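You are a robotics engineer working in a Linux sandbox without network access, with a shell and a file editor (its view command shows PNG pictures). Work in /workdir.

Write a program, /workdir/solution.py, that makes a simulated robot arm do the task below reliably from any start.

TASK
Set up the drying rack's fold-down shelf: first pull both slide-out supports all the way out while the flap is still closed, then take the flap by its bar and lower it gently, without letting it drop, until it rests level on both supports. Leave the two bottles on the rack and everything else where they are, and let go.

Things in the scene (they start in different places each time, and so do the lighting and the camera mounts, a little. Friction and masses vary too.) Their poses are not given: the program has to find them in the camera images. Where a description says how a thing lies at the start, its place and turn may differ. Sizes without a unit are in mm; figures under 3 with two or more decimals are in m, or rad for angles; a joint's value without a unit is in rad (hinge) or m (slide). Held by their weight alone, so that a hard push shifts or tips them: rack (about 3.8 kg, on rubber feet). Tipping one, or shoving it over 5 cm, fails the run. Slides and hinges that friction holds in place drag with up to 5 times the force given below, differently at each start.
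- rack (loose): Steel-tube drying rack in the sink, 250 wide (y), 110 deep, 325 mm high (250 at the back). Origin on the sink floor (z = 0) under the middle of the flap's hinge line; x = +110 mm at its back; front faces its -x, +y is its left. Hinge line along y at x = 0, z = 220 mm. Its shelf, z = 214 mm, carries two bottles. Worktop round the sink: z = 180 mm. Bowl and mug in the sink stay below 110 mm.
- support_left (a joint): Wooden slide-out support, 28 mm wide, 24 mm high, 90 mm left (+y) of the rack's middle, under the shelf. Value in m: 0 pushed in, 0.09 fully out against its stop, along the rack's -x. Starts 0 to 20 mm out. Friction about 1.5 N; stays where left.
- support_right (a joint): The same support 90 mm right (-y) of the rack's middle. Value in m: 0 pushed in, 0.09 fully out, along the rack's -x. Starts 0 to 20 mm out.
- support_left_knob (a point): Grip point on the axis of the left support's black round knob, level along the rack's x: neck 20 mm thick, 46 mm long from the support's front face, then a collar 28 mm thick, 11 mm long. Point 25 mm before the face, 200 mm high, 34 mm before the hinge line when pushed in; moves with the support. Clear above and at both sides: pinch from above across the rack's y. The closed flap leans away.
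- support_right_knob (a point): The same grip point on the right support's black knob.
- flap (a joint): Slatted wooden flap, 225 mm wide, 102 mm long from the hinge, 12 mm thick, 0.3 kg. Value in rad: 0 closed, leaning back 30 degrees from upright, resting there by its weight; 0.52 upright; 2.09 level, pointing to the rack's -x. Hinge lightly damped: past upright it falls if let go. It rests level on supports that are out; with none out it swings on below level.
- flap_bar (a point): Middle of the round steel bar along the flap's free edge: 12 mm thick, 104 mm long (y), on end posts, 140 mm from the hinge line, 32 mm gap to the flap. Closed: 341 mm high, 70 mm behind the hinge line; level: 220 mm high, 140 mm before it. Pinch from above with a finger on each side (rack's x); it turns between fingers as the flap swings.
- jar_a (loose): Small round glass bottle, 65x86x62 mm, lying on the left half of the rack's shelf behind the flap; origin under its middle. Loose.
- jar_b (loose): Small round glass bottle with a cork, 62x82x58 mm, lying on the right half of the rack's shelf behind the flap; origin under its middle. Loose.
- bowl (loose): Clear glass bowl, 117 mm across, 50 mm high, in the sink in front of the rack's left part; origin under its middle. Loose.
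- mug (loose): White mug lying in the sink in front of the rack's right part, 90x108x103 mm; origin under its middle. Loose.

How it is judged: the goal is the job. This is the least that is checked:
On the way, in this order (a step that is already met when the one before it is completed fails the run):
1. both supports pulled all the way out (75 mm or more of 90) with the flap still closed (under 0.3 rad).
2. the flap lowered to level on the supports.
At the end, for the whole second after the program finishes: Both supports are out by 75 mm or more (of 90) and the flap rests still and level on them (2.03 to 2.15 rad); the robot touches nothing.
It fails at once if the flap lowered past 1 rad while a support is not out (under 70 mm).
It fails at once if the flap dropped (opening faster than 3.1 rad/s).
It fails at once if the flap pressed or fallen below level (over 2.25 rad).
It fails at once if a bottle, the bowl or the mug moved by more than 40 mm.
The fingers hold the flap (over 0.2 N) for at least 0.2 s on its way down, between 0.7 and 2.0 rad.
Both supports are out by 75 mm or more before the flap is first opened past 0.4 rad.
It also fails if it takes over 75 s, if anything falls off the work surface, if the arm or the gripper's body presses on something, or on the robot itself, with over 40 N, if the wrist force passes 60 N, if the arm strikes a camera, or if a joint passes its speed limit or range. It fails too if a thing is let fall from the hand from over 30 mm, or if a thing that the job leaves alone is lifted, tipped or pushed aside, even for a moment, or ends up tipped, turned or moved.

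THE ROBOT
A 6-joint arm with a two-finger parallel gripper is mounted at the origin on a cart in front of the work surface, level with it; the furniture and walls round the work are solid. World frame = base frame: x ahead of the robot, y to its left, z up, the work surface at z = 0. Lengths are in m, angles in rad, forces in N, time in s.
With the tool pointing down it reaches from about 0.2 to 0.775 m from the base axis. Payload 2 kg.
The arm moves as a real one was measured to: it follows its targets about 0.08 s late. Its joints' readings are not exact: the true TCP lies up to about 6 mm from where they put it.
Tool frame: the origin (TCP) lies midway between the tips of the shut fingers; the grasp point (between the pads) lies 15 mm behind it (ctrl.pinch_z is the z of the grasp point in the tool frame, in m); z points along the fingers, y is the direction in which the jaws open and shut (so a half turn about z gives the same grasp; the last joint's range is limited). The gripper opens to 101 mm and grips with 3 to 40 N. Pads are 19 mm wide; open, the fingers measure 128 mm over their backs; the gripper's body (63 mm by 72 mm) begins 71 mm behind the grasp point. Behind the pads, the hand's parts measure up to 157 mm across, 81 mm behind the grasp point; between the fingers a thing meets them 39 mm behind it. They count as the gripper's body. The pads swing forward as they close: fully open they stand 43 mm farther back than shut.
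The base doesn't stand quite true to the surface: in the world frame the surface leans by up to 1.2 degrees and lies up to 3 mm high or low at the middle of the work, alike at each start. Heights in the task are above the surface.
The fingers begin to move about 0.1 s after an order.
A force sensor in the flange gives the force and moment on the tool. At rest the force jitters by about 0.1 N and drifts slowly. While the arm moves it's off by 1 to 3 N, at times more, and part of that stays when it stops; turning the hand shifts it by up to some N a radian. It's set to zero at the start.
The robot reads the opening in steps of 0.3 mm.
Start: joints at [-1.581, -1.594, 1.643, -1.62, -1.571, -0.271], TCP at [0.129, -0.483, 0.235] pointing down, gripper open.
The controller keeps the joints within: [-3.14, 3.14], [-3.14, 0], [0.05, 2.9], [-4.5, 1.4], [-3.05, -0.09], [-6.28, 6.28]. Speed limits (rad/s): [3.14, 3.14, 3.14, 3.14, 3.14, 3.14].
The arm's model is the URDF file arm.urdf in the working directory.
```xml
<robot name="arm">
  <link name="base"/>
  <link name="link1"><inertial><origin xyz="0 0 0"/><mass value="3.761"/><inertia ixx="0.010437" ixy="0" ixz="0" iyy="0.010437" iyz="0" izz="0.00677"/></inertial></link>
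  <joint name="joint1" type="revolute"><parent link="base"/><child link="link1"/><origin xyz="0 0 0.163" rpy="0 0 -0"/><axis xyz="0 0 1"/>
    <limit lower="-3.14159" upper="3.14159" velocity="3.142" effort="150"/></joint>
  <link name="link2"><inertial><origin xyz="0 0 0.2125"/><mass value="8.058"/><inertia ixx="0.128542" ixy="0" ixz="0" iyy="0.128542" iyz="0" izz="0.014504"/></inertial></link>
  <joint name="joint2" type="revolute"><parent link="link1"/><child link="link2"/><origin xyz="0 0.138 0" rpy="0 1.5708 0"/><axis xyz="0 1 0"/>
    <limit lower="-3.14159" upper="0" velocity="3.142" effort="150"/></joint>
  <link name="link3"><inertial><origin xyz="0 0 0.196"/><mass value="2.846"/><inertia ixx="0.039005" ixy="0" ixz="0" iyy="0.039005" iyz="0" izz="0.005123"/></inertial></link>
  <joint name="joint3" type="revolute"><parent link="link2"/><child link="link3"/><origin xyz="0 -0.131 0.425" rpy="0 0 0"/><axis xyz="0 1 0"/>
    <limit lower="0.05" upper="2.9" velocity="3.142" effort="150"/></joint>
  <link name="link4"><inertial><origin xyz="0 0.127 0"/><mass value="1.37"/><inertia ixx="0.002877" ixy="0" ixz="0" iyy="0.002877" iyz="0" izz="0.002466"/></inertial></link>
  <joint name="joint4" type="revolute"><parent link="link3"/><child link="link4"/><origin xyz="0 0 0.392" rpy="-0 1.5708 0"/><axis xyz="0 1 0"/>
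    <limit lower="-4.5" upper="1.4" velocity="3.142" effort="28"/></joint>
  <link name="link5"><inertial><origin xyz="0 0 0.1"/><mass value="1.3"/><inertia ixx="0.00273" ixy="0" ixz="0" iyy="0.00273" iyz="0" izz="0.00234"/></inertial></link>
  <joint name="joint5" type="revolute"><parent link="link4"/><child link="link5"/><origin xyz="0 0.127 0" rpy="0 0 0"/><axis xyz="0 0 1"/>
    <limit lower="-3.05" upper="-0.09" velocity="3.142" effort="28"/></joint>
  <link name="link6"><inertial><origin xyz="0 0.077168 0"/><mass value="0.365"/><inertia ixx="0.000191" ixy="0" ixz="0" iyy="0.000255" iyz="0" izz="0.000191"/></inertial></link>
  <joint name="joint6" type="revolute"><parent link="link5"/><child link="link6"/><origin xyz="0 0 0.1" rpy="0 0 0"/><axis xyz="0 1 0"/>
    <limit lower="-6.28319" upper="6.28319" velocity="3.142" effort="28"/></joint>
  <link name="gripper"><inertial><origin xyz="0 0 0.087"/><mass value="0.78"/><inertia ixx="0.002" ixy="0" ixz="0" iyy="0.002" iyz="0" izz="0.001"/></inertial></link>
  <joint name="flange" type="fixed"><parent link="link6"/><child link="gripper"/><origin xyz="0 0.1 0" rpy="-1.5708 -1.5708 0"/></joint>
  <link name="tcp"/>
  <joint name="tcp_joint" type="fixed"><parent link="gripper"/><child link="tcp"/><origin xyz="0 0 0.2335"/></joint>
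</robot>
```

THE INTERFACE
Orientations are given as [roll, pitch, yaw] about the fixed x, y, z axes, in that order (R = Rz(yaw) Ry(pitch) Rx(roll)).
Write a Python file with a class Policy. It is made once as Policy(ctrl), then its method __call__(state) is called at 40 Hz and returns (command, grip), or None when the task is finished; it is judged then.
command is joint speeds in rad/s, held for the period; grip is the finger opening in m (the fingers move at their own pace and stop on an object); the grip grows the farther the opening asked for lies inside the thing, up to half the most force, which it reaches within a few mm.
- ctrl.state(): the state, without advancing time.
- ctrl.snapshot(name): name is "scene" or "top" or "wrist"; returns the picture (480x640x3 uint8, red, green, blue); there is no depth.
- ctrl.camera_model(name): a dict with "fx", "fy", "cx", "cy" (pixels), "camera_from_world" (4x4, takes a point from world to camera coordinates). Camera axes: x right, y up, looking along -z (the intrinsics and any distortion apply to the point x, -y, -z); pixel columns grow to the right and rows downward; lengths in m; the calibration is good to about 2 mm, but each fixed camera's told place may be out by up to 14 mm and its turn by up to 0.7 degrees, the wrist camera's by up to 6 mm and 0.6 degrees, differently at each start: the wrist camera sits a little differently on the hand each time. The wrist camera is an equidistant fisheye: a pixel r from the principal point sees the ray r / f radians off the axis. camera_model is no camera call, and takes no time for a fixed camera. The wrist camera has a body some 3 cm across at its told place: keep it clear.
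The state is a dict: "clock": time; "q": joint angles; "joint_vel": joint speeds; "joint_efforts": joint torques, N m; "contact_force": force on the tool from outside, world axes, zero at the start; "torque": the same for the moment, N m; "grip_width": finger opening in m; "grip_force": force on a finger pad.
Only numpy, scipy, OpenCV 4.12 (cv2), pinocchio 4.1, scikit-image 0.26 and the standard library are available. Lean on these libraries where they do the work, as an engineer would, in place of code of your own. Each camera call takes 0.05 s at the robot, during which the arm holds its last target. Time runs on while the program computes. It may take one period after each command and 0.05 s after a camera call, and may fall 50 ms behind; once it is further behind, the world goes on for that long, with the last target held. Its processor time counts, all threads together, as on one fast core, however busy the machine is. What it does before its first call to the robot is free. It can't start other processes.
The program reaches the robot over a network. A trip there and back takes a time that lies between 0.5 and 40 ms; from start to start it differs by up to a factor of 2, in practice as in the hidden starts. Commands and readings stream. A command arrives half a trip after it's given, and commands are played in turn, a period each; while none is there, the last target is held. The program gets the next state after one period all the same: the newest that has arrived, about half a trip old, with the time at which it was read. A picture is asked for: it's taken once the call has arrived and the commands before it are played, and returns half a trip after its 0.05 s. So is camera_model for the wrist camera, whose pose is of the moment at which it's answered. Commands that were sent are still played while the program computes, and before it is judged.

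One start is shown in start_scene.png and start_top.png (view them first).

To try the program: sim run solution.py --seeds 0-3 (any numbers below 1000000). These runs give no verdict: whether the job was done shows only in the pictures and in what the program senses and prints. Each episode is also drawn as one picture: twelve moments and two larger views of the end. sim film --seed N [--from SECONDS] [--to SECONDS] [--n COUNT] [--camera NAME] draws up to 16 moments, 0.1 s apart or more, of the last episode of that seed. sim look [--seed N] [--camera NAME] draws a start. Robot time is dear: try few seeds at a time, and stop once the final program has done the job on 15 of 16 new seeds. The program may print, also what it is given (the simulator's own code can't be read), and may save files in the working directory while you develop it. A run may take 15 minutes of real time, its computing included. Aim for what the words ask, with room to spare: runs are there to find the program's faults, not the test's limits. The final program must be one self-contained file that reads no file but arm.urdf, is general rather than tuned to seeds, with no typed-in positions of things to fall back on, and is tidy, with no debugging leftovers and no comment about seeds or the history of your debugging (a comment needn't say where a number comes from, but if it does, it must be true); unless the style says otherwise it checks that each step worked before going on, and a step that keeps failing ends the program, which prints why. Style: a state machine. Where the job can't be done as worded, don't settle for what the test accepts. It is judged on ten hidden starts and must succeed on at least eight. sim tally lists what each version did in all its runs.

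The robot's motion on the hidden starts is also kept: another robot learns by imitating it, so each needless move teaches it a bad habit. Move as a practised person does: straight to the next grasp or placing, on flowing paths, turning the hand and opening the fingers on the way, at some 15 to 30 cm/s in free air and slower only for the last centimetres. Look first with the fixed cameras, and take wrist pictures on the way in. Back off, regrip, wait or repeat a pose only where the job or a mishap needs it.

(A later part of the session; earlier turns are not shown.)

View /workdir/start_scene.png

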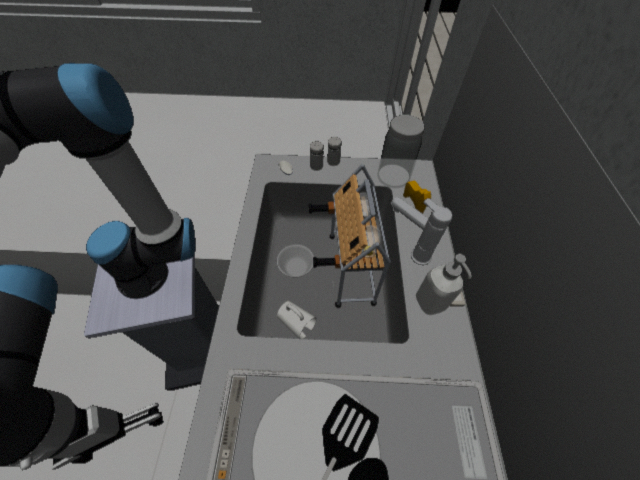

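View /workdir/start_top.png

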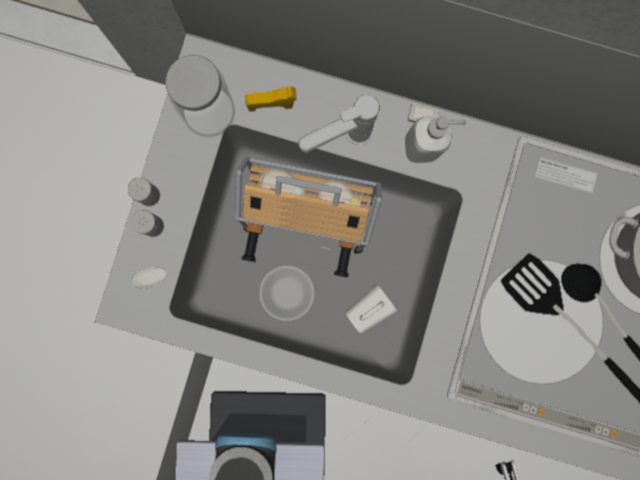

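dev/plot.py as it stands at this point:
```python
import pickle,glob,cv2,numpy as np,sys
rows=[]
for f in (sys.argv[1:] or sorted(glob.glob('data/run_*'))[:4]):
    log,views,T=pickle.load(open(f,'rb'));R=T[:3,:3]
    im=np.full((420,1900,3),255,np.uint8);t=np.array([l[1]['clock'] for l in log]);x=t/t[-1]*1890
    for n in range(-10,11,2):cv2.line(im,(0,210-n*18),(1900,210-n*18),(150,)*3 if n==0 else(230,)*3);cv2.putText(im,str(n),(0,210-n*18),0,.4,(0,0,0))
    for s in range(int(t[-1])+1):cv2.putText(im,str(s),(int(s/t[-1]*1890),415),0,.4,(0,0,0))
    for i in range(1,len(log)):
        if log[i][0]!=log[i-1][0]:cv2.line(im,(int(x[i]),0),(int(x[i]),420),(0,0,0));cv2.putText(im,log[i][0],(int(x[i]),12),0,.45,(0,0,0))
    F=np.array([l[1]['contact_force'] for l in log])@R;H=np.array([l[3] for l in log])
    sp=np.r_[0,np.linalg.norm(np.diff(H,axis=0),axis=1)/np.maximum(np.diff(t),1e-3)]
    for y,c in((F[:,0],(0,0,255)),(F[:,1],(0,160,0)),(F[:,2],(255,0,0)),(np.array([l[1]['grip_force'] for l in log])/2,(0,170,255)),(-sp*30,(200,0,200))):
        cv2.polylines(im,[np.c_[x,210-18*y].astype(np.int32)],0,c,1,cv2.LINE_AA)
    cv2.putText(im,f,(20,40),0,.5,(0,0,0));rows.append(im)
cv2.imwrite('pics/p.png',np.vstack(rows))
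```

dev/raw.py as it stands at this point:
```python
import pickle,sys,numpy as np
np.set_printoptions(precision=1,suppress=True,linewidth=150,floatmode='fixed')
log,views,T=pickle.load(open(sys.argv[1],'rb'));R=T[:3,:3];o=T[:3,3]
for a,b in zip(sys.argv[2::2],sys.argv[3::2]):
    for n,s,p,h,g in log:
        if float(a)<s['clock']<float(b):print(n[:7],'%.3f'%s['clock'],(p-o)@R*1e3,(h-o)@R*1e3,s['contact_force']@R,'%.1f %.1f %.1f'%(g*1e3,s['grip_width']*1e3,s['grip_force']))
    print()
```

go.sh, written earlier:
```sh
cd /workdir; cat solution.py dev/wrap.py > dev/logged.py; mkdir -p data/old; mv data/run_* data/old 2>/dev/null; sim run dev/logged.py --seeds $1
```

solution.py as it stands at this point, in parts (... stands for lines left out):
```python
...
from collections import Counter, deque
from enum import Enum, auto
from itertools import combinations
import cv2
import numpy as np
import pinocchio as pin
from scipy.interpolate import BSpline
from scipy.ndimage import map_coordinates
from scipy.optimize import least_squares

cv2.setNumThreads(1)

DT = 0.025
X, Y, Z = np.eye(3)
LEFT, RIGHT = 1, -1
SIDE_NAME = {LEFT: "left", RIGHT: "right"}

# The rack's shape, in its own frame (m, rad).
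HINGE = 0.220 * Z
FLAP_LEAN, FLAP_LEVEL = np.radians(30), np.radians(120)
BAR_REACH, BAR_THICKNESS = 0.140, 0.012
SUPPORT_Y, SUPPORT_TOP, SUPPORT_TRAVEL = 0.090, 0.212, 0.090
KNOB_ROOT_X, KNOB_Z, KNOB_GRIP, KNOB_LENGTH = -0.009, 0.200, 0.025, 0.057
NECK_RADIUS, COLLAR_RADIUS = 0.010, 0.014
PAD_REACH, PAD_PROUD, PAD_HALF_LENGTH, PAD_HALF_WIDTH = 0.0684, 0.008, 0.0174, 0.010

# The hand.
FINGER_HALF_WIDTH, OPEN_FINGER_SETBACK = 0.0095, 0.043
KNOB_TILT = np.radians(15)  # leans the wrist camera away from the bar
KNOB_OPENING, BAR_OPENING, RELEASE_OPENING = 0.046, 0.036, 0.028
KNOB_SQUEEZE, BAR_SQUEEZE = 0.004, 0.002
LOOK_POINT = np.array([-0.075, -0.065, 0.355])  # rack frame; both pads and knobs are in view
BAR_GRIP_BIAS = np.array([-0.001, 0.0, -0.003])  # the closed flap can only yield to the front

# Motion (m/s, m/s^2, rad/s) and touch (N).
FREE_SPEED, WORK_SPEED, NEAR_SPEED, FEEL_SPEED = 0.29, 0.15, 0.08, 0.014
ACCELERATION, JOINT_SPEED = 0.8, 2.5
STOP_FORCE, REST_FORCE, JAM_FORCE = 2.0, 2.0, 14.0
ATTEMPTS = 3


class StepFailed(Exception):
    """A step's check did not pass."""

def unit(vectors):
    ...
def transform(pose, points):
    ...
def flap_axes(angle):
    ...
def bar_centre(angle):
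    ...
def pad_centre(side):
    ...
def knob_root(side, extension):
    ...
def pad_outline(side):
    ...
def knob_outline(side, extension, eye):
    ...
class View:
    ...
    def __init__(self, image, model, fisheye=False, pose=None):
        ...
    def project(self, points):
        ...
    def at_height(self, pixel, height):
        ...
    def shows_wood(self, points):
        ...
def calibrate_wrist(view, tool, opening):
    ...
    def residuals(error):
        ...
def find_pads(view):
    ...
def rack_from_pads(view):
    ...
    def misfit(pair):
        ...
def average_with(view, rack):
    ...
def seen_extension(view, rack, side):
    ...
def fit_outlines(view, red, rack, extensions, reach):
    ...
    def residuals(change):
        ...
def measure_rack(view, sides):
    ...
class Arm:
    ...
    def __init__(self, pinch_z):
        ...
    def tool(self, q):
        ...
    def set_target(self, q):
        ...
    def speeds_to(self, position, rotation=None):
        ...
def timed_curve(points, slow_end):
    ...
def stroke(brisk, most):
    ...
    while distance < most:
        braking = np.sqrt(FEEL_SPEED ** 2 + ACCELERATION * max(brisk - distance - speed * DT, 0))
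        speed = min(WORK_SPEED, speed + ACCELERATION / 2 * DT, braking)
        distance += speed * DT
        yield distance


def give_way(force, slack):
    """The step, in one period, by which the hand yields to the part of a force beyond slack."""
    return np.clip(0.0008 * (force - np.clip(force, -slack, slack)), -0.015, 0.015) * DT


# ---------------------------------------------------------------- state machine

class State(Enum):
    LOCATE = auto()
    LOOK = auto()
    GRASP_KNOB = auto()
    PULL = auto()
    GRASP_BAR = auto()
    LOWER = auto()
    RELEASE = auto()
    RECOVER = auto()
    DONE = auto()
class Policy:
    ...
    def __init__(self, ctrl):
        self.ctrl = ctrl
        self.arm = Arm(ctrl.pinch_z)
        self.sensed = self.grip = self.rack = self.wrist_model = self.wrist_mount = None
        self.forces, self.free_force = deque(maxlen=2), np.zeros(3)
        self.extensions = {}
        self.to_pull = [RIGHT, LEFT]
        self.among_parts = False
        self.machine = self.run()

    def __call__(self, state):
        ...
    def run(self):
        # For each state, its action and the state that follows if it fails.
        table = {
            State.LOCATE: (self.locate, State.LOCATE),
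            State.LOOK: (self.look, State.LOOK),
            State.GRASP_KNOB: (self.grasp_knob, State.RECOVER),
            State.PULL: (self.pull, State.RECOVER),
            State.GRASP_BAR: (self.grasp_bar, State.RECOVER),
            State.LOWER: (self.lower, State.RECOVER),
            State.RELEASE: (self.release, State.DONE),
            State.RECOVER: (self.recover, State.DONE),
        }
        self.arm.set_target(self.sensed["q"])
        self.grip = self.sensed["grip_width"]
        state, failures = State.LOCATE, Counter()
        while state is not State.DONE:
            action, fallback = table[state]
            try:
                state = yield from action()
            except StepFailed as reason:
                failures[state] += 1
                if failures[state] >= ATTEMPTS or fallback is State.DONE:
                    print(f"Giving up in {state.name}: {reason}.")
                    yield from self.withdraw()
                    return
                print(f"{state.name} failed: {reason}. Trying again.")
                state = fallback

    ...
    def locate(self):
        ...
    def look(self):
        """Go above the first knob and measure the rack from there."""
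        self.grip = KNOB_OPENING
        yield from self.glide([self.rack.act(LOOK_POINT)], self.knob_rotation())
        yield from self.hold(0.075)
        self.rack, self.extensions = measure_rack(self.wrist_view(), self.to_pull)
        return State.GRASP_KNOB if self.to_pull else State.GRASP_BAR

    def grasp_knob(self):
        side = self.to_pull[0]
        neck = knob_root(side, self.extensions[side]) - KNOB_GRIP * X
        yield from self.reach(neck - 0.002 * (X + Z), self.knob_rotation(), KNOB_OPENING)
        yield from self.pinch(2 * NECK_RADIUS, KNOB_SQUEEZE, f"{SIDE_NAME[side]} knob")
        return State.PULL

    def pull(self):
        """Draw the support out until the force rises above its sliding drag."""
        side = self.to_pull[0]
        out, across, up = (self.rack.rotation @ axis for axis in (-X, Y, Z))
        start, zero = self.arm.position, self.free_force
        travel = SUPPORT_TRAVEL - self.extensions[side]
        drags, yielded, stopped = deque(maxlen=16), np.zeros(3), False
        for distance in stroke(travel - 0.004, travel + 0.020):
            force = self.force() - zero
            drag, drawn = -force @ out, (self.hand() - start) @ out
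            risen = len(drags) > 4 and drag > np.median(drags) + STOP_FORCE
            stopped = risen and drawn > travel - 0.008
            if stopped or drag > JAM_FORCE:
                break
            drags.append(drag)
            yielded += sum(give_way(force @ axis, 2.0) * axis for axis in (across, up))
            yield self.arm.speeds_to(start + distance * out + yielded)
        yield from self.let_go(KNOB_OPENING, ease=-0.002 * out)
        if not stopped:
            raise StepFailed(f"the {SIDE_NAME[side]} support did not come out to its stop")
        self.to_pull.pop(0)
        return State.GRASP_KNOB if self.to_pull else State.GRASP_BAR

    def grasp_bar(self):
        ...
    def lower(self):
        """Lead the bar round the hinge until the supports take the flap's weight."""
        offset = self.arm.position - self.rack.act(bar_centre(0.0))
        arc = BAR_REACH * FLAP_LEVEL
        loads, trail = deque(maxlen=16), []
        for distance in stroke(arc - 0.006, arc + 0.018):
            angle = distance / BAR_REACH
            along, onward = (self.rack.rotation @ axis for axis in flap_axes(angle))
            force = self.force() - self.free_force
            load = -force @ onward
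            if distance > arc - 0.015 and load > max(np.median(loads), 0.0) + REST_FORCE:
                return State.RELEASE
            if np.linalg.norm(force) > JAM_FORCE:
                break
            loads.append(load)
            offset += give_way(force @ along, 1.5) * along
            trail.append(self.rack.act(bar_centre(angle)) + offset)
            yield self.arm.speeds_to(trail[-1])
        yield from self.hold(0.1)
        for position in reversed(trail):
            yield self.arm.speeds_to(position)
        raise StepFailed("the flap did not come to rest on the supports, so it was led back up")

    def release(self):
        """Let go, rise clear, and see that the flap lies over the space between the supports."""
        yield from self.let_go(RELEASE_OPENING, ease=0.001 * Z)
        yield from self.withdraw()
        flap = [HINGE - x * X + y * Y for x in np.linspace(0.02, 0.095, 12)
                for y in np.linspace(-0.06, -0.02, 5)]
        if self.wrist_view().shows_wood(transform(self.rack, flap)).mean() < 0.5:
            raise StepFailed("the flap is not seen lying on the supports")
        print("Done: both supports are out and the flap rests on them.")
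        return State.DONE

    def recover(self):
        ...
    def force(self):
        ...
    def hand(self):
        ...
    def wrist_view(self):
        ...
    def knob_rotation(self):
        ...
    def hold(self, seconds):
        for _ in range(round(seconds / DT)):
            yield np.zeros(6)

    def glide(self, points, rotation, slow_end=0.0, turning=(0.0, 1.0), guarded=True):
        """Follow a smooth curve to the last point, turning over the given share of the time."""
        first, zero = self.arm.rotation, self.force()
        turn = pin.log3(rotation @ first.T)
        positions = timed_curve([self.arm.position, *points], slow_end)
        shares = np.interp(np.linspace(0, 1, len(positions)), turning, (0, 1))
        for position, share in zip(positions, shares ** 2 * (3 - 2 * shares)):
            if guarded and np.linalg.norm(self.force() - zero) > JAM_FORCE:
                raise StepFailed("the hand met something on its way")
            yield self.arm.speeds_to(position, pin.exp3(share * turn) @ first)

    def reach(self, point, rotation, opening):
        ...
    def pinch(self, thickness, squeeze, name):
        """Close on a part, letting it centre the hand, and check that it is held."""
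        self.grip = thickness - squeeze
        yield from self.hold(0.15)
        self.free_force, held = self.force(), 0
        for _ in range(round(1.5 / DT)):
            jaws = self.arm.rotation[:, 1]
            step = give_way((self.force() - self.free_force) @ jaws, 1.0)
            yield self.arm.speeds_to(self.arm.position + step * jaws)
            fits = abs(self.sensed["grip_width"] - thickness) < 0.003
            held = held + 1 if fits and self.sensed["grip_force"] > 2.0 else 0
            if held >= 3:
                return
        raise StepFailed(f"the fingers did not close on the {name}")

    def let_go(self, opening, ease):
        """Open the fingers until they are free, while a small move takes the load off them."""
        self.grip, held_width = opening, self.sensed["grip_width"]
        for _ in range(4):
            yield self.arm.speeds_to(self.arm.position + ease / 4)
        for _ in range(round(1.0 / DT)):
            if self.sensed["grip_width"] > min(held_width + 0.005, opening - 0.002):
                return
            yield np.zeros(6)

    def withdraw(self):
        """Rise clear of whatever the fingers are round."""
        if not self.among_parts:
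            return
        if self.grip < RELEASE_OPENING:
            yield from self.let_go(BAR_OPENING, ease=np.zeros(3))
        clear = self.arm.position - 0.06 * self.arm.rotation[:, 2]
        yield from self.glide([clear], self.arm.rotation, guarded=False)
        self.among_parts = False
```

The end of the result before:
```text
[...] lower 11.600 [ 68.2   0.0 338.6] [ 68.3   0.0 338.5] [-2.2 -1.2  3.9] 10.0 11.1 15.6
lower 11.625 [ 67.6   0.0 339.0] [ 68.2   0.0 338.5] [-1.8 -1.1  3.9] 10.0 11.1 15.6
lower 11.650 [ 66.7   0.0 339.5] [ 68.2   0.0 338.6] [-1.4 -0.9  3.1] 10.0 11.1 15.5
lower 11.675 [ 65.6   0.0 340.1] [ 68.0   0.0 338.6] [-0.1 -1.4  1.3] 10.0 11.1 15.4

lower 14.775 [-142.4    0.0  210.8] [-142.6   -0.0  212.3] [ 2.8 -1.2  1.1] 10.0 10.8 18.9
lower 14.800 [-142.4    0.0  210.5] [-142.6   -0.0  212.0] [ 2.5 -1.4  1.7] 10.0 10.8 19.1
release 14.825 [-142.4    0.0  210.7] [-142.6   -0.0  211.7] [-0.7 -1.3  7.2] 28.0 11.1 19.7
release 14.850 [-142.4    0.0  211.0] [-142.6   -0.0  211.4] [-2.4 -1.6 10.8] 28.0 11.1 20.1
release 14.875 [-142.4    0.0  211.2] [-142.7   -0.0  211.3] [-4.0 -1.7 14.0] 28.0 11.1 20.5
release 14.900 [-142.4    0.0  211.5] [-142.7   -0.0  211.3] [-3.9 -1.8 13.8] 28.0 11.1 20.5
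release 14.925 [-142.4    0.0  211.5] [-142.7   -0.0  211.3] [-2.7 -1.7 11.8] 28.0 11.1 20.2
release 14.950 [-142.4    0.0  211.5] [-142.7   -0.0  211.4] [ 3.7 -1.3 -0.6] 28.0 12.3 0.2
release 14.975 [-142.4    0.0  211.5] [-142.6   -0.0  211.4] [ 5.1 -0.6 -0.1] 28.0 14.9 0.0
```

```bash
cd /workdir; python3 - <<'E'
s=open('solution.py').read()
def rep(a,b):
    global s
    assert s.count(a)==1,a
    s=s.replace(a,b)
rep("KNOB_SQUEEZE, BAR_SQUEEZE = 0.004, 0.002","KNOB_SQUEEZE, BAR_SQUEEZE = 0.0012, 0.0006  # a light grip lets the bar turn\nSOFT_CLOSE_GAP, SOFT_CLOSE_SPEED = 0.004, 0.018")
rep("0.29, 0.15, 0.08, 0.014","0.29, 0.15, 0.08, 0.009")
a=s.index("        self.grip = thickness - squeeze");b=s.index("        raise StepFailed(f\"the fingers did not close")
s=s[:a]+'''        self.grip = thickness + SOFT_CLOSE_GAP
        yield from self.hold(0.175)
        self.free_force, held = self.force(), 0
        axes = self.arm.rotation.T[1:]
        for _ in range(round(1.5 / DT)):
            self.grip = max(self.grip - SOFT_CLOSE_SPEED * DT, thickness - squeeze)
            step = give_way(self.force() - self.free_force, axes, slack=0.6)
            yield self.arm.speeds_to(self.arm.position + step)
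            fits = -0.003 < self.sensed["grip_width"] - thickness < 0.0005
            held = held + 1 if fits and self.sensed["grip_force"] > HOLD_FORCE else 0
            if held >= 2:
                return
'''+s[b:]
rep('''def give_way(force, slack):
    """The step, in one period, by which the hand yields to the part of a force beyond slack."""
    return np.clip(0.0008 * (force - np.clip(force, -slack, slack)), -0.015, 0.015) * DT''','''def give_way(force, axes, slack):
    """The step, in one period, by which the hand yields along axes to a force beyond slack."""
    pushes = np.dot(axes, force)
    speeds = YIELD_RATE * (pushes - np.clip(pushes, -slack, slack))
    return DT * np.dot(speeds, axes)''')
rep("STOP_FORCE, REST_FORCE, JAM_FORCE = 2.0, 2.0, 14.0","HOLD_FORCE, STOP_FORCE, REST_FORCE, JAM_FORCE = 2.0, 1.5, 1.5, 14.0\nYIELD_RATE = 0.0007  # m/s per N")
rep("sum(give_way(force @ axis, 2.0) * axis for axis in (across, up))","give_way(force, (across, up), slack=1.0)")
rep("give_way(force @ along, 1.5) * along","give_way(force, (along, self.rack.rotation @ Y), slack=1.0)")
rep('''        for _ in range(4):
            yield self.arm.speeds_to(self.arm.position + ease / 4)
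''','''        yield self.arm.speeds_to(self.arm.position + ease)
''')
rep("ease=0.001 * Z","ease=0.0012 * Z")
rep("ease=-0.002 * out","ease=-0.0015 * out")
rep("stroke(travel - 0.004,","stroke(travel - 0.001,")
rep("stroke(arc - 0.006,","stroke(arc - 0.004,")
rep("first, zero = self.arm.rotation, self.force()","first = self.arm.rotation\n        recent = deque(maxlen=8)  # the sensor's zero shifts as the hand turns")
rep("            if guarded and np.linalg.norm(self.force() - zero) > JAM_FORCE:","            recent.append(self.force())\n            if guarded and np.linalg.norm(recent[-1] - recent[0]) > JAM_FORCE:")
open('solution.py','w').write(s)
E
bash dev/go.sh 0-3; python3 dev/plot.py
```

View /workdir/pics/p.png

```text
seed 0: ran (17.56 s)
  peaks (forces smoothed over 0.04 s; joint_speed as a share of its limit): {'wrist_N': 11.21, 'joint_speed': 0.48}
  printed:
    rack [ 0.579  -0.067  -0.0001] -20.1 [ 0.0045 -0.0059] coarse err [ 0.0022 -0.0032  0.0001] [0.0197 0.0089]
      pull 5.66 [-0.1285 -0.0913  0.1989] [ 5.2  1.3 -1.2]
      pull 9.28 [-0.128   0.0895  0.1986] [ 9.1  1.3 -0.2]
      release 15.4 [-0.1418 -0.0001  0.2124] [-3.1 -1.4  3.4]
    Done: both supports are out and the flap rests on them.
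    5790 [20.5, 9.5, 90.5, 88.5]
seed 1: ran (17.09 s)
  peaks (forces smoothed over 0.04 s; joint_speed as a share of its limit): {'wrist_N': 12.37, 'joint_speed': 0.53}
  printed:
    rack [ 0.5515 -0.1045  0.0012] -10.5 [0.0158 0.0044] coarse err [-0.0012  0.0038 -0.0012] [0.0063 0.0156]
      pull 5.48 [-0.1274 -0.0903  0.1981] [11.3  0.8 -2.7]
      pull 8.86 [-0.1269  0.0909  0.1979] [ 3.8  1.3 -0.9]
      release 14.93 [-0.1416  0.0008  0.2127] [-3.   0.   3.1]
    Done: both supports are out and the flap rests on them.
    5515 [7.0, 16.5, 90.5, 89.0]
seed 2: ran (17.33 s)
  peaks (forces smoothed over 0.04 s; joint_speed as a share of its limit): {'wrist_N': 10.42, 'joint_speed': 0.47}
  printed:
    rack [ 0.5408 -0.1654  0.0013] -34.9 [0.0095 0.0049] coarse err [ 0.0017  0.0044 -0.0013] [0.0083 0.0149]
      pull 5.46 [-0.1283 -0.09    0.1983] [ 9.4  1.4 -1.9]
      pull 8.98 [-0.1278  0.0908  0.1981] [ 7.9  1.6 -1. ]
      release 15.17 [-0.1424  0.0008  0.2115] [-3.7 -0.3  3.8]
    Done: both supports are out and the flap rests on them.
    5408 [9.0, 16.0, 92.5, 91.0]
seed 3: ran (17.27 s)
  peaks (forces smoothed over 0.04 s; joint_speed as a share of its limit): {'wrist_N': 10.13, 'joint_speed': 0.56}
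  printed:
    rack [ 0.5863 -0.176   0.0009] -8.0 [ 0.0075 -0.0006] coarse err [-0.0017 -0.0097 -0.0009] [0.0212 0.0011]
      pull 5.47 [-0.1288 -0.0909  0.1987] [ 9.   0.8 -0.6]
      pull 9.02 [-0.1275  0.0902  0.1987] [4.2 1.2 0.3]
      release 15.1 [-0.1421  0.0001  0.2123] [-2.5 -1.3  1.9]
    Done: both supports are out and the flap rests on them.
    5863 [22.0, 2.0, 90.5, 89.5]
seed 0 drawn, picture: /workdir/pics/film_16_0.png
seed 1 drawn, picture: /workdir/pics/film_16_1.png
seed 2 drawn, picture: /workdir/pics/film_16_2.png
seed 3 drawn, picture: /workdir/pics/film_16_3.png
4 run
```

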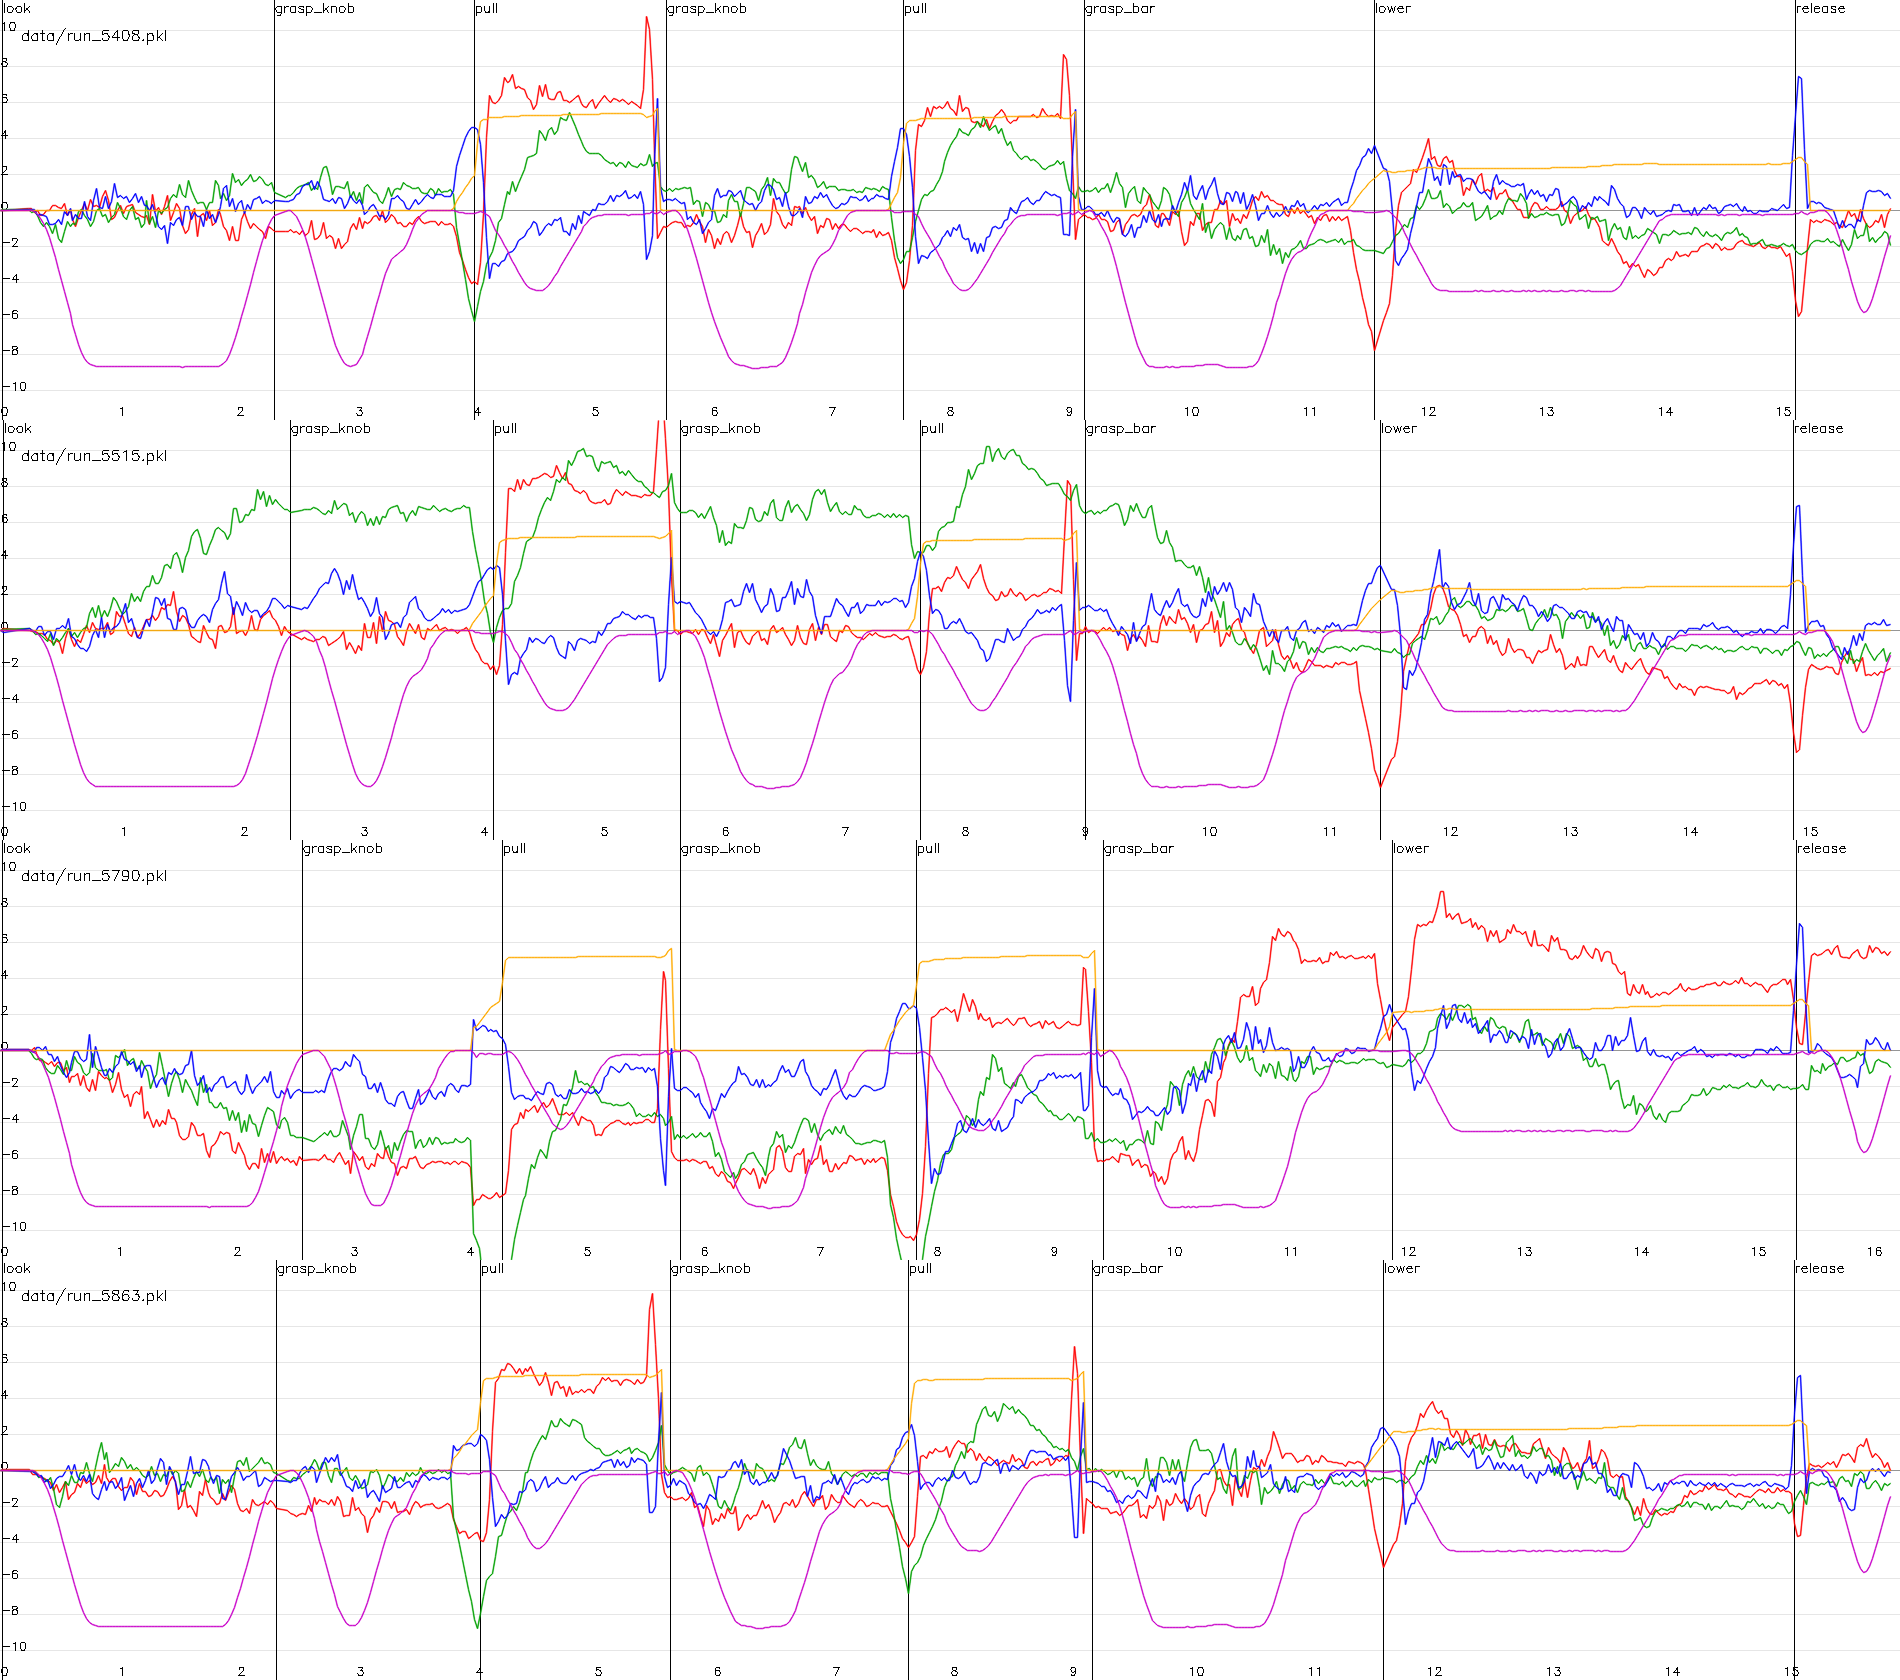

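```bash
cd /workdir; python3 - <<'E'
s=open('solution.py').read()
def rep(a,b):
    global s
    assert s.count(a)==1,a
    s=s.replace(a,b)
rep("[-0.001, 0.0, -0.003]","[-0.003, 0.0, -0.003]")
rep("stroke(arc - 0.004,","stroke(arc - 0.001,")
rep("BAR_GRIP_BIAS = np","KNOB_GRIP_BIAS = np.array([-0.002, 0.0, -0.002])  # keeps the tilted tips off the support's face\nBAR_GRIP_BIAS = np")
rep("neck - 0.002 * (X + Z)","neck + KNOB_GRIP_BIAS")
rep("""            if np.linalg.norm(force) > JAM_FORCE:
                break
""","""            if np.linalg.norm(force) > JAM_FORCE:
                break
            grips.append(self.sensed["grip_force"])
            if max(grips) < HOLD_FORCE / 4:
                raise StepFailed("the bar slipped from the fingers")
""")
rep("loads, trail = deque(maxlen=16), []","loads, grips, trail = deque(maxlen=16), deque([HOLD_FORCE], maxlen=8), []")
rep("""                return
            yield np.zeros(6)
""","""                return
            yield np.zeros(6)
        raise StepFailed("the fingers did not open")
""")
rep("            yield from self.let_go(BAR_OPENING, ease=np.zeros(3))","            self.grip = BAR_OPENING\n            yield from self.hold(0.35)")
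rep("""        state, failures = State.LOCATE, Counter()
""","""        state = State.LOCATE
""")
s=s.replace(" failures[state]"," self.failures[state]")
rep("        self.machine = self.run()","        self.failures = Counter()\n        self.machine = self.run()")
rep('''measure the rack from there."""''','''measure the rack; after a failed look, from higher up."""''')
rep("""        yield from self.glide([self.rack.act(LOOK_POINT)], self.knob_rotation())
        yield from self.hold(0.075)
""","""        point = LOOK_POINT + 0.04 * self.failures[State.LOOK] * (Y + Z)
        yield from self.glide([self.rack.act(point)], self.knob_rotation())
        yield from self.hold(ARM_LAG)
""")
rep("""        yield from self.withdraw()
        flap =""","""        yield from self.withdraw()
        yield from self.hold(ARM_LAG)
        flap =""")
rep("DT = 0.025","DT, ARM_LAG = 0.025, 0.08")
open('solution.py','w').write(s)
E
cat solution.py dev/wrap.py > dev/fault.py; cat >> dev/fault.py <<'E'

_m=measure_rack;_n=[0]
def measure_rack(v,sides):
    _n[0]+=1
    if _n[0]==1: raise StepFailed('injected')
    r,e=_m(v,sides)
    if _n[0]==2: r=pin.SE3(r.rotation,r.translation+.035*Z)
    return r,e
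_st=stroke;_k=[0]
def stroke(b,m):
    _k[0]+=1
    return _st(.04,.042) if _k[0]==2 else _st(.15,.152) if _k[0]==4 else _st(b,m)
E
sim run dev/fault.py --seeds 4;  cp $(ls -t pics/film*|head -1) pics/last.png
```

View /workdir/pics/last.png

```text
seed 4: ran (34.07 s)
  peaks (forces smoothed over 0.04 s; joint_speed as a share of its limit): {'wrist_N': 8.86, 'joint_speed': 0.79}
  printed:
    LOOK failed: injected. Trying again.
    rack [ 0.5895 -0.1254  0.0348] -7.6 [0.01   0.0054] coarse err [-0.0093  0.0025 -0.0348] [0.0204 0.0153]
    GRASP_KNOB failed: the fingers did not close on the right knob. Trying again.
    rack [ 0.5896 -0.1261 -0.0003] -7.7 [0.0097 0.009 ] coarse err [-0.0094  0.0032  0.0003] [0.0204 0.0158]
      pull 11.47 [-0.1281 -0.0909  0.1987] [ 7.   0.7 -1.7]
      pull 14.49 [-0.0924  0.0895  0.1983] [7.3 1.2 0.3]
    PULL failed: the left support did not come out to its stop. Trying again.
    rack [ 0.5898 -0.1252 -0.0004] -7.7 [0.0083 0.0047] coarse err [-0.0096  0.0023  0.0004] [0.0574]
      pull 19.62 [-0.1294  0.0901  0.1981] [ 8.8  1.2 -0.6]
    LOWER failed: the flap did not come to rest on the supports, so it was led back up. Trying again.
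    rack [ 0.5886 -0.1235 -0.0012] -7.0 [0.0119 0.0003] coarse err [-0.0084  0.0006  0.0012] []
      release 31.82 [-0.142   0.001   0.2214] [ 3.5 -0.4  2.6]
    Done: both supports are out and the flap rests on them.
    5886 [21.5, 17.0, 21.5, 17.0, 57.0, 92.0, 93.0, 93.0, 91.0]
seed 4 drawn, picture: /workdir/pics/film_17_4.png
1 run
```

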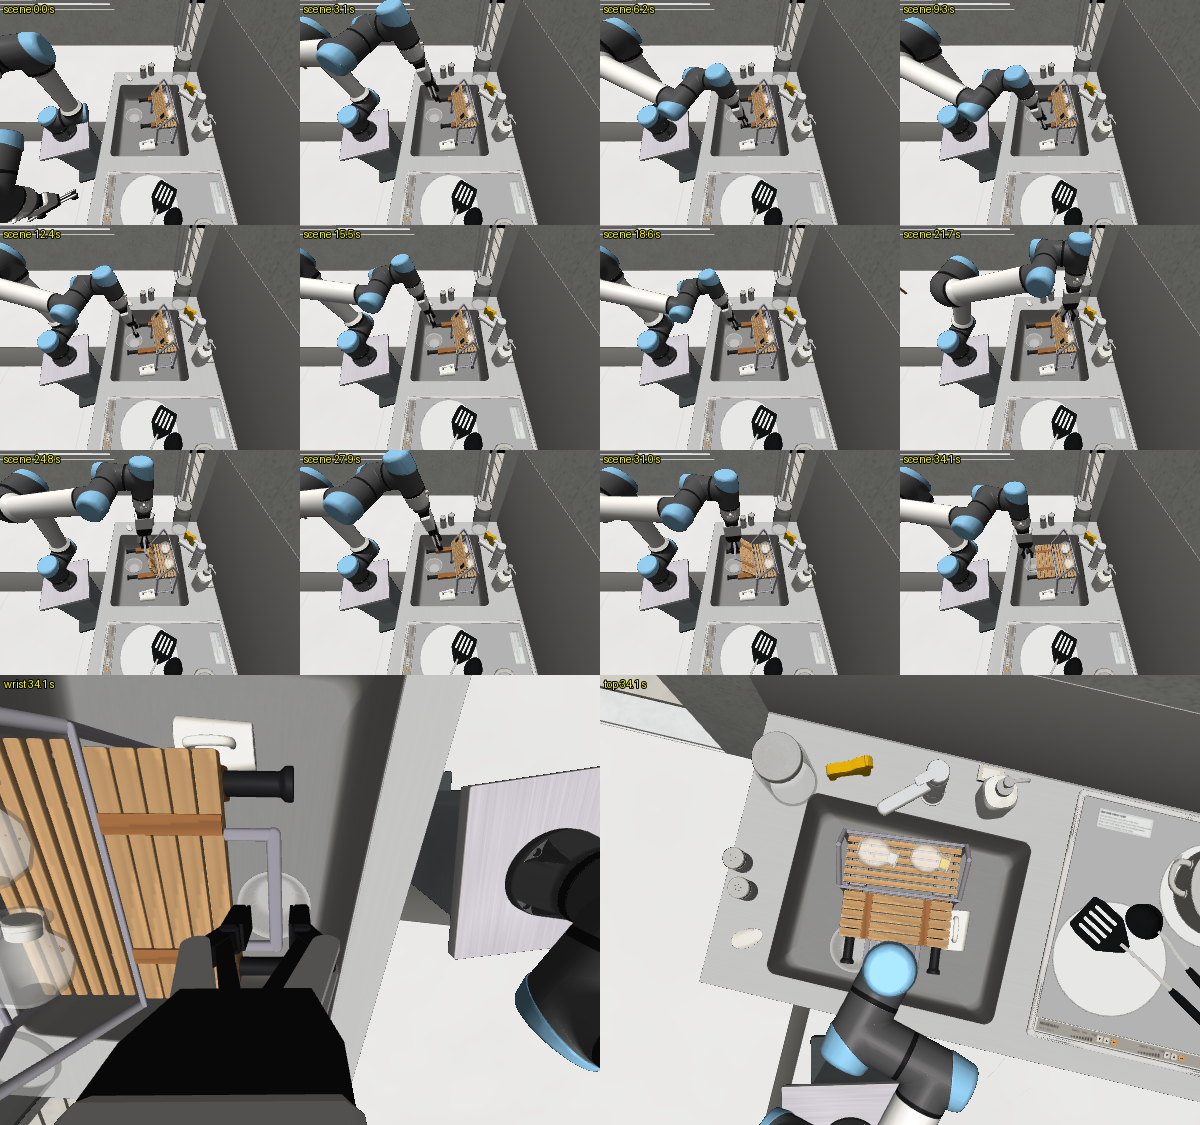

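```bash
cd /workdir; python3 dev/raw.py data/run_5886.pkl 31.2 32.1;  python3 dev/raw.py data/run_5790.pkl 13.6 14.3 15.25 15.55; python3 dev/plot.py data/run_5886.pkl
```

View /workdir/pics/p.png

```text
lower 31.225 [-129.8    1.1  276.3] [-121.8    1.2  290.9] [-0.6  2.4  0.3] 11.4 11.7 4.5
lower 31.250 [-131.3    1.1  272.9] [-123.7    1.2  287.7] [-0.3  2.2  0.7] 11.4 11.7 4.5
lower 31.275 [-132.8    1.1  269.4] [-125.6    1.2  284.4] [-1.1  2.3  0.5] 11.4 11.7 4.5
lower 31.300 [-134.1    1.1  265.9] [-127.3    1.2  281.1] [-1.3  2.6  0.8] 11.4 11.7 4.5
lower 31.325 [-135.4    1.1  262.4] [-129.0    1.2  277.7] [-1.4  2.5  0.6] 11.4 11.7 4.5
lower 31.350 [-136.5    1.1  258.8] [-130.6    1.2  274.3] [-1.1  2.8  0.3] 11.4 11.7 4.5
lower 31.375 [-137.6    1.1  255.2] [-132.0    1.2  270.8] [-1.8  2.7 -0.1] 11.4 11.7 4.5
lower 31.400 [-138.5    1.1  251.6] [-133.4    1.2  267.4] [-1.1  2.3 -0.2] 11.4 11.7 4.5
lower 31.425 [-139.4    1.1  248.0] [-134.7    1.2  263.8] [-0.7  2.9 -0.4] 11.4 11.7 4.5
lower 31.450 [-140.1    1.1  244.4] [-135.9    1.2  260.3] [-1.2  2.9 -0.4] 11.4 11.7 4.5
lower 31.475 [-140.7    1.1  241.1] [-137.0    1.2  256.7] [-0.3  2.8 -0.3] 11.4 11.7 4.4
lower 31.500 [-141.2    1.1  238.0] [-137.9    1.2  253.1] [ 0.0  2.5 -0.2] 11.4 11.7 4.4
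lower 31.525 [-141.6    1.1  235.2] [-138.8    1.2  249.5] [ 0.8  1.9 -0.5] 11.4 11.7 4.4
lower 31.550 [-141.9    1.1  232.5] [-139.6    1.2  246.0] [ 1.2  1.8 -0.9] 11.4 11.7 4.4
lower 31.575 [-142.1    1.1  230.2] [-140.2    1.1  242.7] [ 1.6  1.6 -1.4] 11.4 11.7 4.5
lower 31.600 [-142.3    1.1  228.0] [-140.7    1.1  239.6] [ 2.5  1.9 -1.3] 11.4 11.7 4.5
lower 31.625 [-142.4    1.1  226.1] [-141.1    1.1  236.7] [ 2.6  1.6 -0.9] 11.4 11.7 4.5
lower 31.650 [-142.4    1.1  224.4] [-141.4    1.1  234.0] [ 2.3  1.7 -0.8] 11.4 11.7 4.5
lower 31.675 [-142.4    1.1  222.9] [-141.7    1.1  231.5] [ 3.0  1.7 -0.5] 11.4 11.7 4.5
lower 31.700 [-142.4    1.1  221.7] [-141.8    1.1  229.2] [ 3.6  1.3 -1.0] 11.4 11.7 4.5
lower 31.725 [-142.4    1.1  220.6] [-141.9    1.1  227.2] [ 3.7  1.8 -1.2] 11.4 11.7 4.6
lower 31.750 [-142.4    1.1  219.8] [-142.0    1.1  225.4] [ 4.0  1.4 -1.2] 11.4 11.7 4.6
lower 31.775 [-142.3    1.1  219.3] [-142.0    1.1  223.9] [ 3.9  1.1 -1.2] 11.4 11.7 4.6
lower 31.800 [-142.2    1.1  218.9] [-142.0    1.0  222.5] [ 3.9  1.1 -1.7] 11.4 11.7 4.6
release 31.825 [-142.2    1.1  220.1] [-142.0    1.0  221.4] [1.6 1.7 7.7] 28.0 11.7 5.0
release 31.850 [-142.2    1.1  220.1] [-142.0    1.0  220.7] [-0.3  1.8  8.2] 28.0 11.7 5.1
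release 31.875 [-142.2    1.1  220.1] [-142.0    1.0  220.3] [-0.0  1.3  7.5] 28.0 11.7 5.1
release 31.900 [-142.2    1.1  220.1] [-142.0    1.0  220.2] [-0.1  1.5  7.3] 28.0 11.7 5.1
release 31.925 [-142.2    1.1  220.1] [-142.0    1.0  220.3] [0.3 1.4 5.8] 28.0 11.7 4.9
release 31.950 [-142.2    1.1  220.1] [-142.0    1.0  220.4] [-0.7  1.3  0.9] 28.0 12.9 0.0
release 31.975 [-142.2    1.1  220.1] [-142.1    1.0  220.2] [-0.9  1.4  0.3] 28.0 15.8 0.0
release 32.000 [-142.2    1.1  220.1] [-142.2    1.1  220.2] [-0.7  1.3  0.5] 28.0 18.8 0.0
release 32.025 [-142.2    1.1  220.4] [-142.2    1.1  220.1] [-0.7  1.7  0.6] 28.0 22.0 0.0
release 32.050 [-142.2    1.1  221.0] [-142.3    1.1  220.1] [-0.6  1.4  0.5] 28.0 25.2 0.0
release 32.075 [-142.2    1.1  222.0] [-142.3    1.1  220.1] [-0.6  1.3  0.4] 28.0 27.5 0.0

lower 13.625 [-123.0    0.9  286.2] [-113.9    0.9  300.1] [ 5.3 -0.9 -0.5] 11.4 11.7 4.6
lower 13.650 [-124.8    0.9  282.9] [-116.0    0.9  297.1] [ 5.1 -0.9 -0.4] 11.4 11.7 4.6
lower 13.675 [-126.6    0.9  279.5] [-118.1    0.9  293.9] [ 5.6 -0.5  0.4] 11.4 11.7 4.6
lower 13.700 [-128.2    0.9  276.1] [-120.1    0.9  290.8] [ 5.5 -0.9 -0.0] 11.4 11.7 4.6
lower 13.725 [-129.7    0.9  272.7] [-122.1    0.9  287.6] [ 4.9 -0.8 -0.0] 11.4 11.7 4.6
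lower 13.750 [-131.1    0.9  269.3] [-123.9    0.8  284.3] [ 5.4 -0.8  0.3] 11.4 11.7 4.6
lower 13.775 [-132.5    0.9  265.8] [-125.6    0.8  281.0] [ 5.5 -1.4  0.8] 11.4 11.7 4.6
lower 13.800 [-133.7    0.9  262.2] [-127.3    0.8  277.6] [ 5.4 -2.2  0.8] 11.4 11.7 4.6
lower 13.825 [-134.9    0.8  258.7] [-128.9    0.8  274.2] [ 4.8 -2.0 -0.0] 11.4 11.7 4.7
lower 13.850 [-136.0    0.8  255.1] [-130.3    0.8  270.8] [ 4.8 -1.8  0.7] 11.4 11.7 4.7
lower 13.875 [-136.9    0.8  251.4] [-131.7    0.8  267.3] [ 4.3 -1.7  0.2] 11.4 11.7 4.7
lower 13.900 [-137.8    0.8  247.9] [-133.0    0.7  263.8] [ 4.2 -2.7  0.5] 11.4 11.7 4.7
lower 13.925 [-138.5    0.8  244.5] [-134.2    0.7  260.2] [ 4.4 -3.2  0.6] 11.4 11.7 4.7
lower 13.950 [-139.1    0.8  241.4] [-135.4    0.7  256.6] [ 3.1 -3.0  0.8] 11.4 11.7 4.8
lower 13.975 [-139.6    0.8  238.5] [-136.4    0.7  253.0] [ 3.0 -3.1  1.8] 11.4 11.7 4.8
lower 14.000 [-139.9    0.8  235.9] [-137.3    0.6  249.5] [ 3.7 -2.5  0.8] 11.4 11.7 4.8
lower 14.025 [-140.3    0.7  233.4] [-138.1    0.6  246.1] [ 3.3 -3.6 -0.1] 11.4 11.7 4.8
lower 14.050 [-140.5    0.7  231.2] [-138.8    0.5  242.9] [ 3.1 -2.9 -0.0] 11.4 11.7 4.8
lower 14.075 [-140.7    0.7  229.3] [-139.4    0.5  240.0] [ 3.6 -3.1  0.4] 11.4 11.7 4.8
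lower 14.100 [-140.9    0.7  227.5] [-139.8    0.5  237.2] [ 3.1 -3.4  0.7] 11.4 11.7 4.9
lower 14.125 [-141.0    0.6  226.0] [-140.2    0.4  234.7] [ 3.3 -3.4 -0.1] 11.4 11.7 4.9
lower 14.150 [-141.1    0.6  224.8] [-140.5    0.4  232.4] [ 2.9 -3.1 -0.3] 11.4 11.7 4.9
lower 14.175 [-141.2    0.6  223.7] [-140.8    0.3  230.3] [ 2.9 -3.6  0.0] 11.4 11.7 4.9
lower 14.200 [-141.2    0.5  222.9] [-141.0    0.3  228.4] [ 3.1 -3.8 -0.3] 11.4 11.7 4.9
lower 14.225 [-141.2    0.5  222.2] [-141.2    0.3  226.8] [ 3.0 -3.6 -0.4] 11.4 11.7 4.9
lower 14.250 [-141.3    0.5  221.8] [-141.3    0.3  225.4] [ 3.2 -3.9 -0.3] 11.4 11.7 4.9
lower 14.275 [-141.3    0.4  221.5] [-141.4    0.2  224.3] [ 3.2 -4.0 -0.4] 11.4 11.7 4.9

lower 15.275 [-141.7   -0.0  212.5] [-141.8   -0.1  213.5] [ 3.9 -2.1 -0.2] 11.4 11.7 4.9
lower 15.300 [-141.7   -0.0  212.3] [-141.8   -0.1  213.2] [ 3.9 -2.1 -0.2] 11.4 11.7 4.9
lower 15.325 [-141.7   -0.0  212.1] [-141.8   -0.1  213.0] [ 3.6 -2.0 -0.2] 11.4 11.7 4.9
lower 15.350 [-141.7   -0.0  211.9] [-141.8   -0.1  212.8] [ 3.9 -2.2 -0.1] 11.4 11.7 4.9
lower 15.375 [-141.7   -0.0  211.6] [-141.8   -0.1  212.6] [ 2.8 -2.1  2.2] 11.4 11.7 5.2
release 15.400 [-141.7   -0.0  212.8] [-141.8   -0.1  212.4] [ 1.2 -2.1  4.7] 28.0 11.7 5.4
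release 15.425 [-141.7   -0.0  212.8] [-141.9   -0.1  212.2] [ 0.4 -2.1  7.0] 28.0 11.7 5.6
release 15.450 [-141.7   -0.0  212.8] [-141.9   -0.1  212.2] [ 0.3 -1.9  6.8] 28.0 11.7 5.6
release 15.475 [-141.7   -0.0  212.8] [-141.9   -0.1  212.4] [ 2.0 -2.2  2.8] 28.0 11.7 5.2
release 15.500 [-141.7   -0.0  212.8] [-141.9   -0.1  212.6] [ 3.7 -2.2 -0.1] 28.0 11.7 4.9
release 15.525 [-141.7   -0.0  212.8] [-141.8   -0.1  212.7] [ 5.3 -0.8 -0.1] 28.0 12.9 0.0
```

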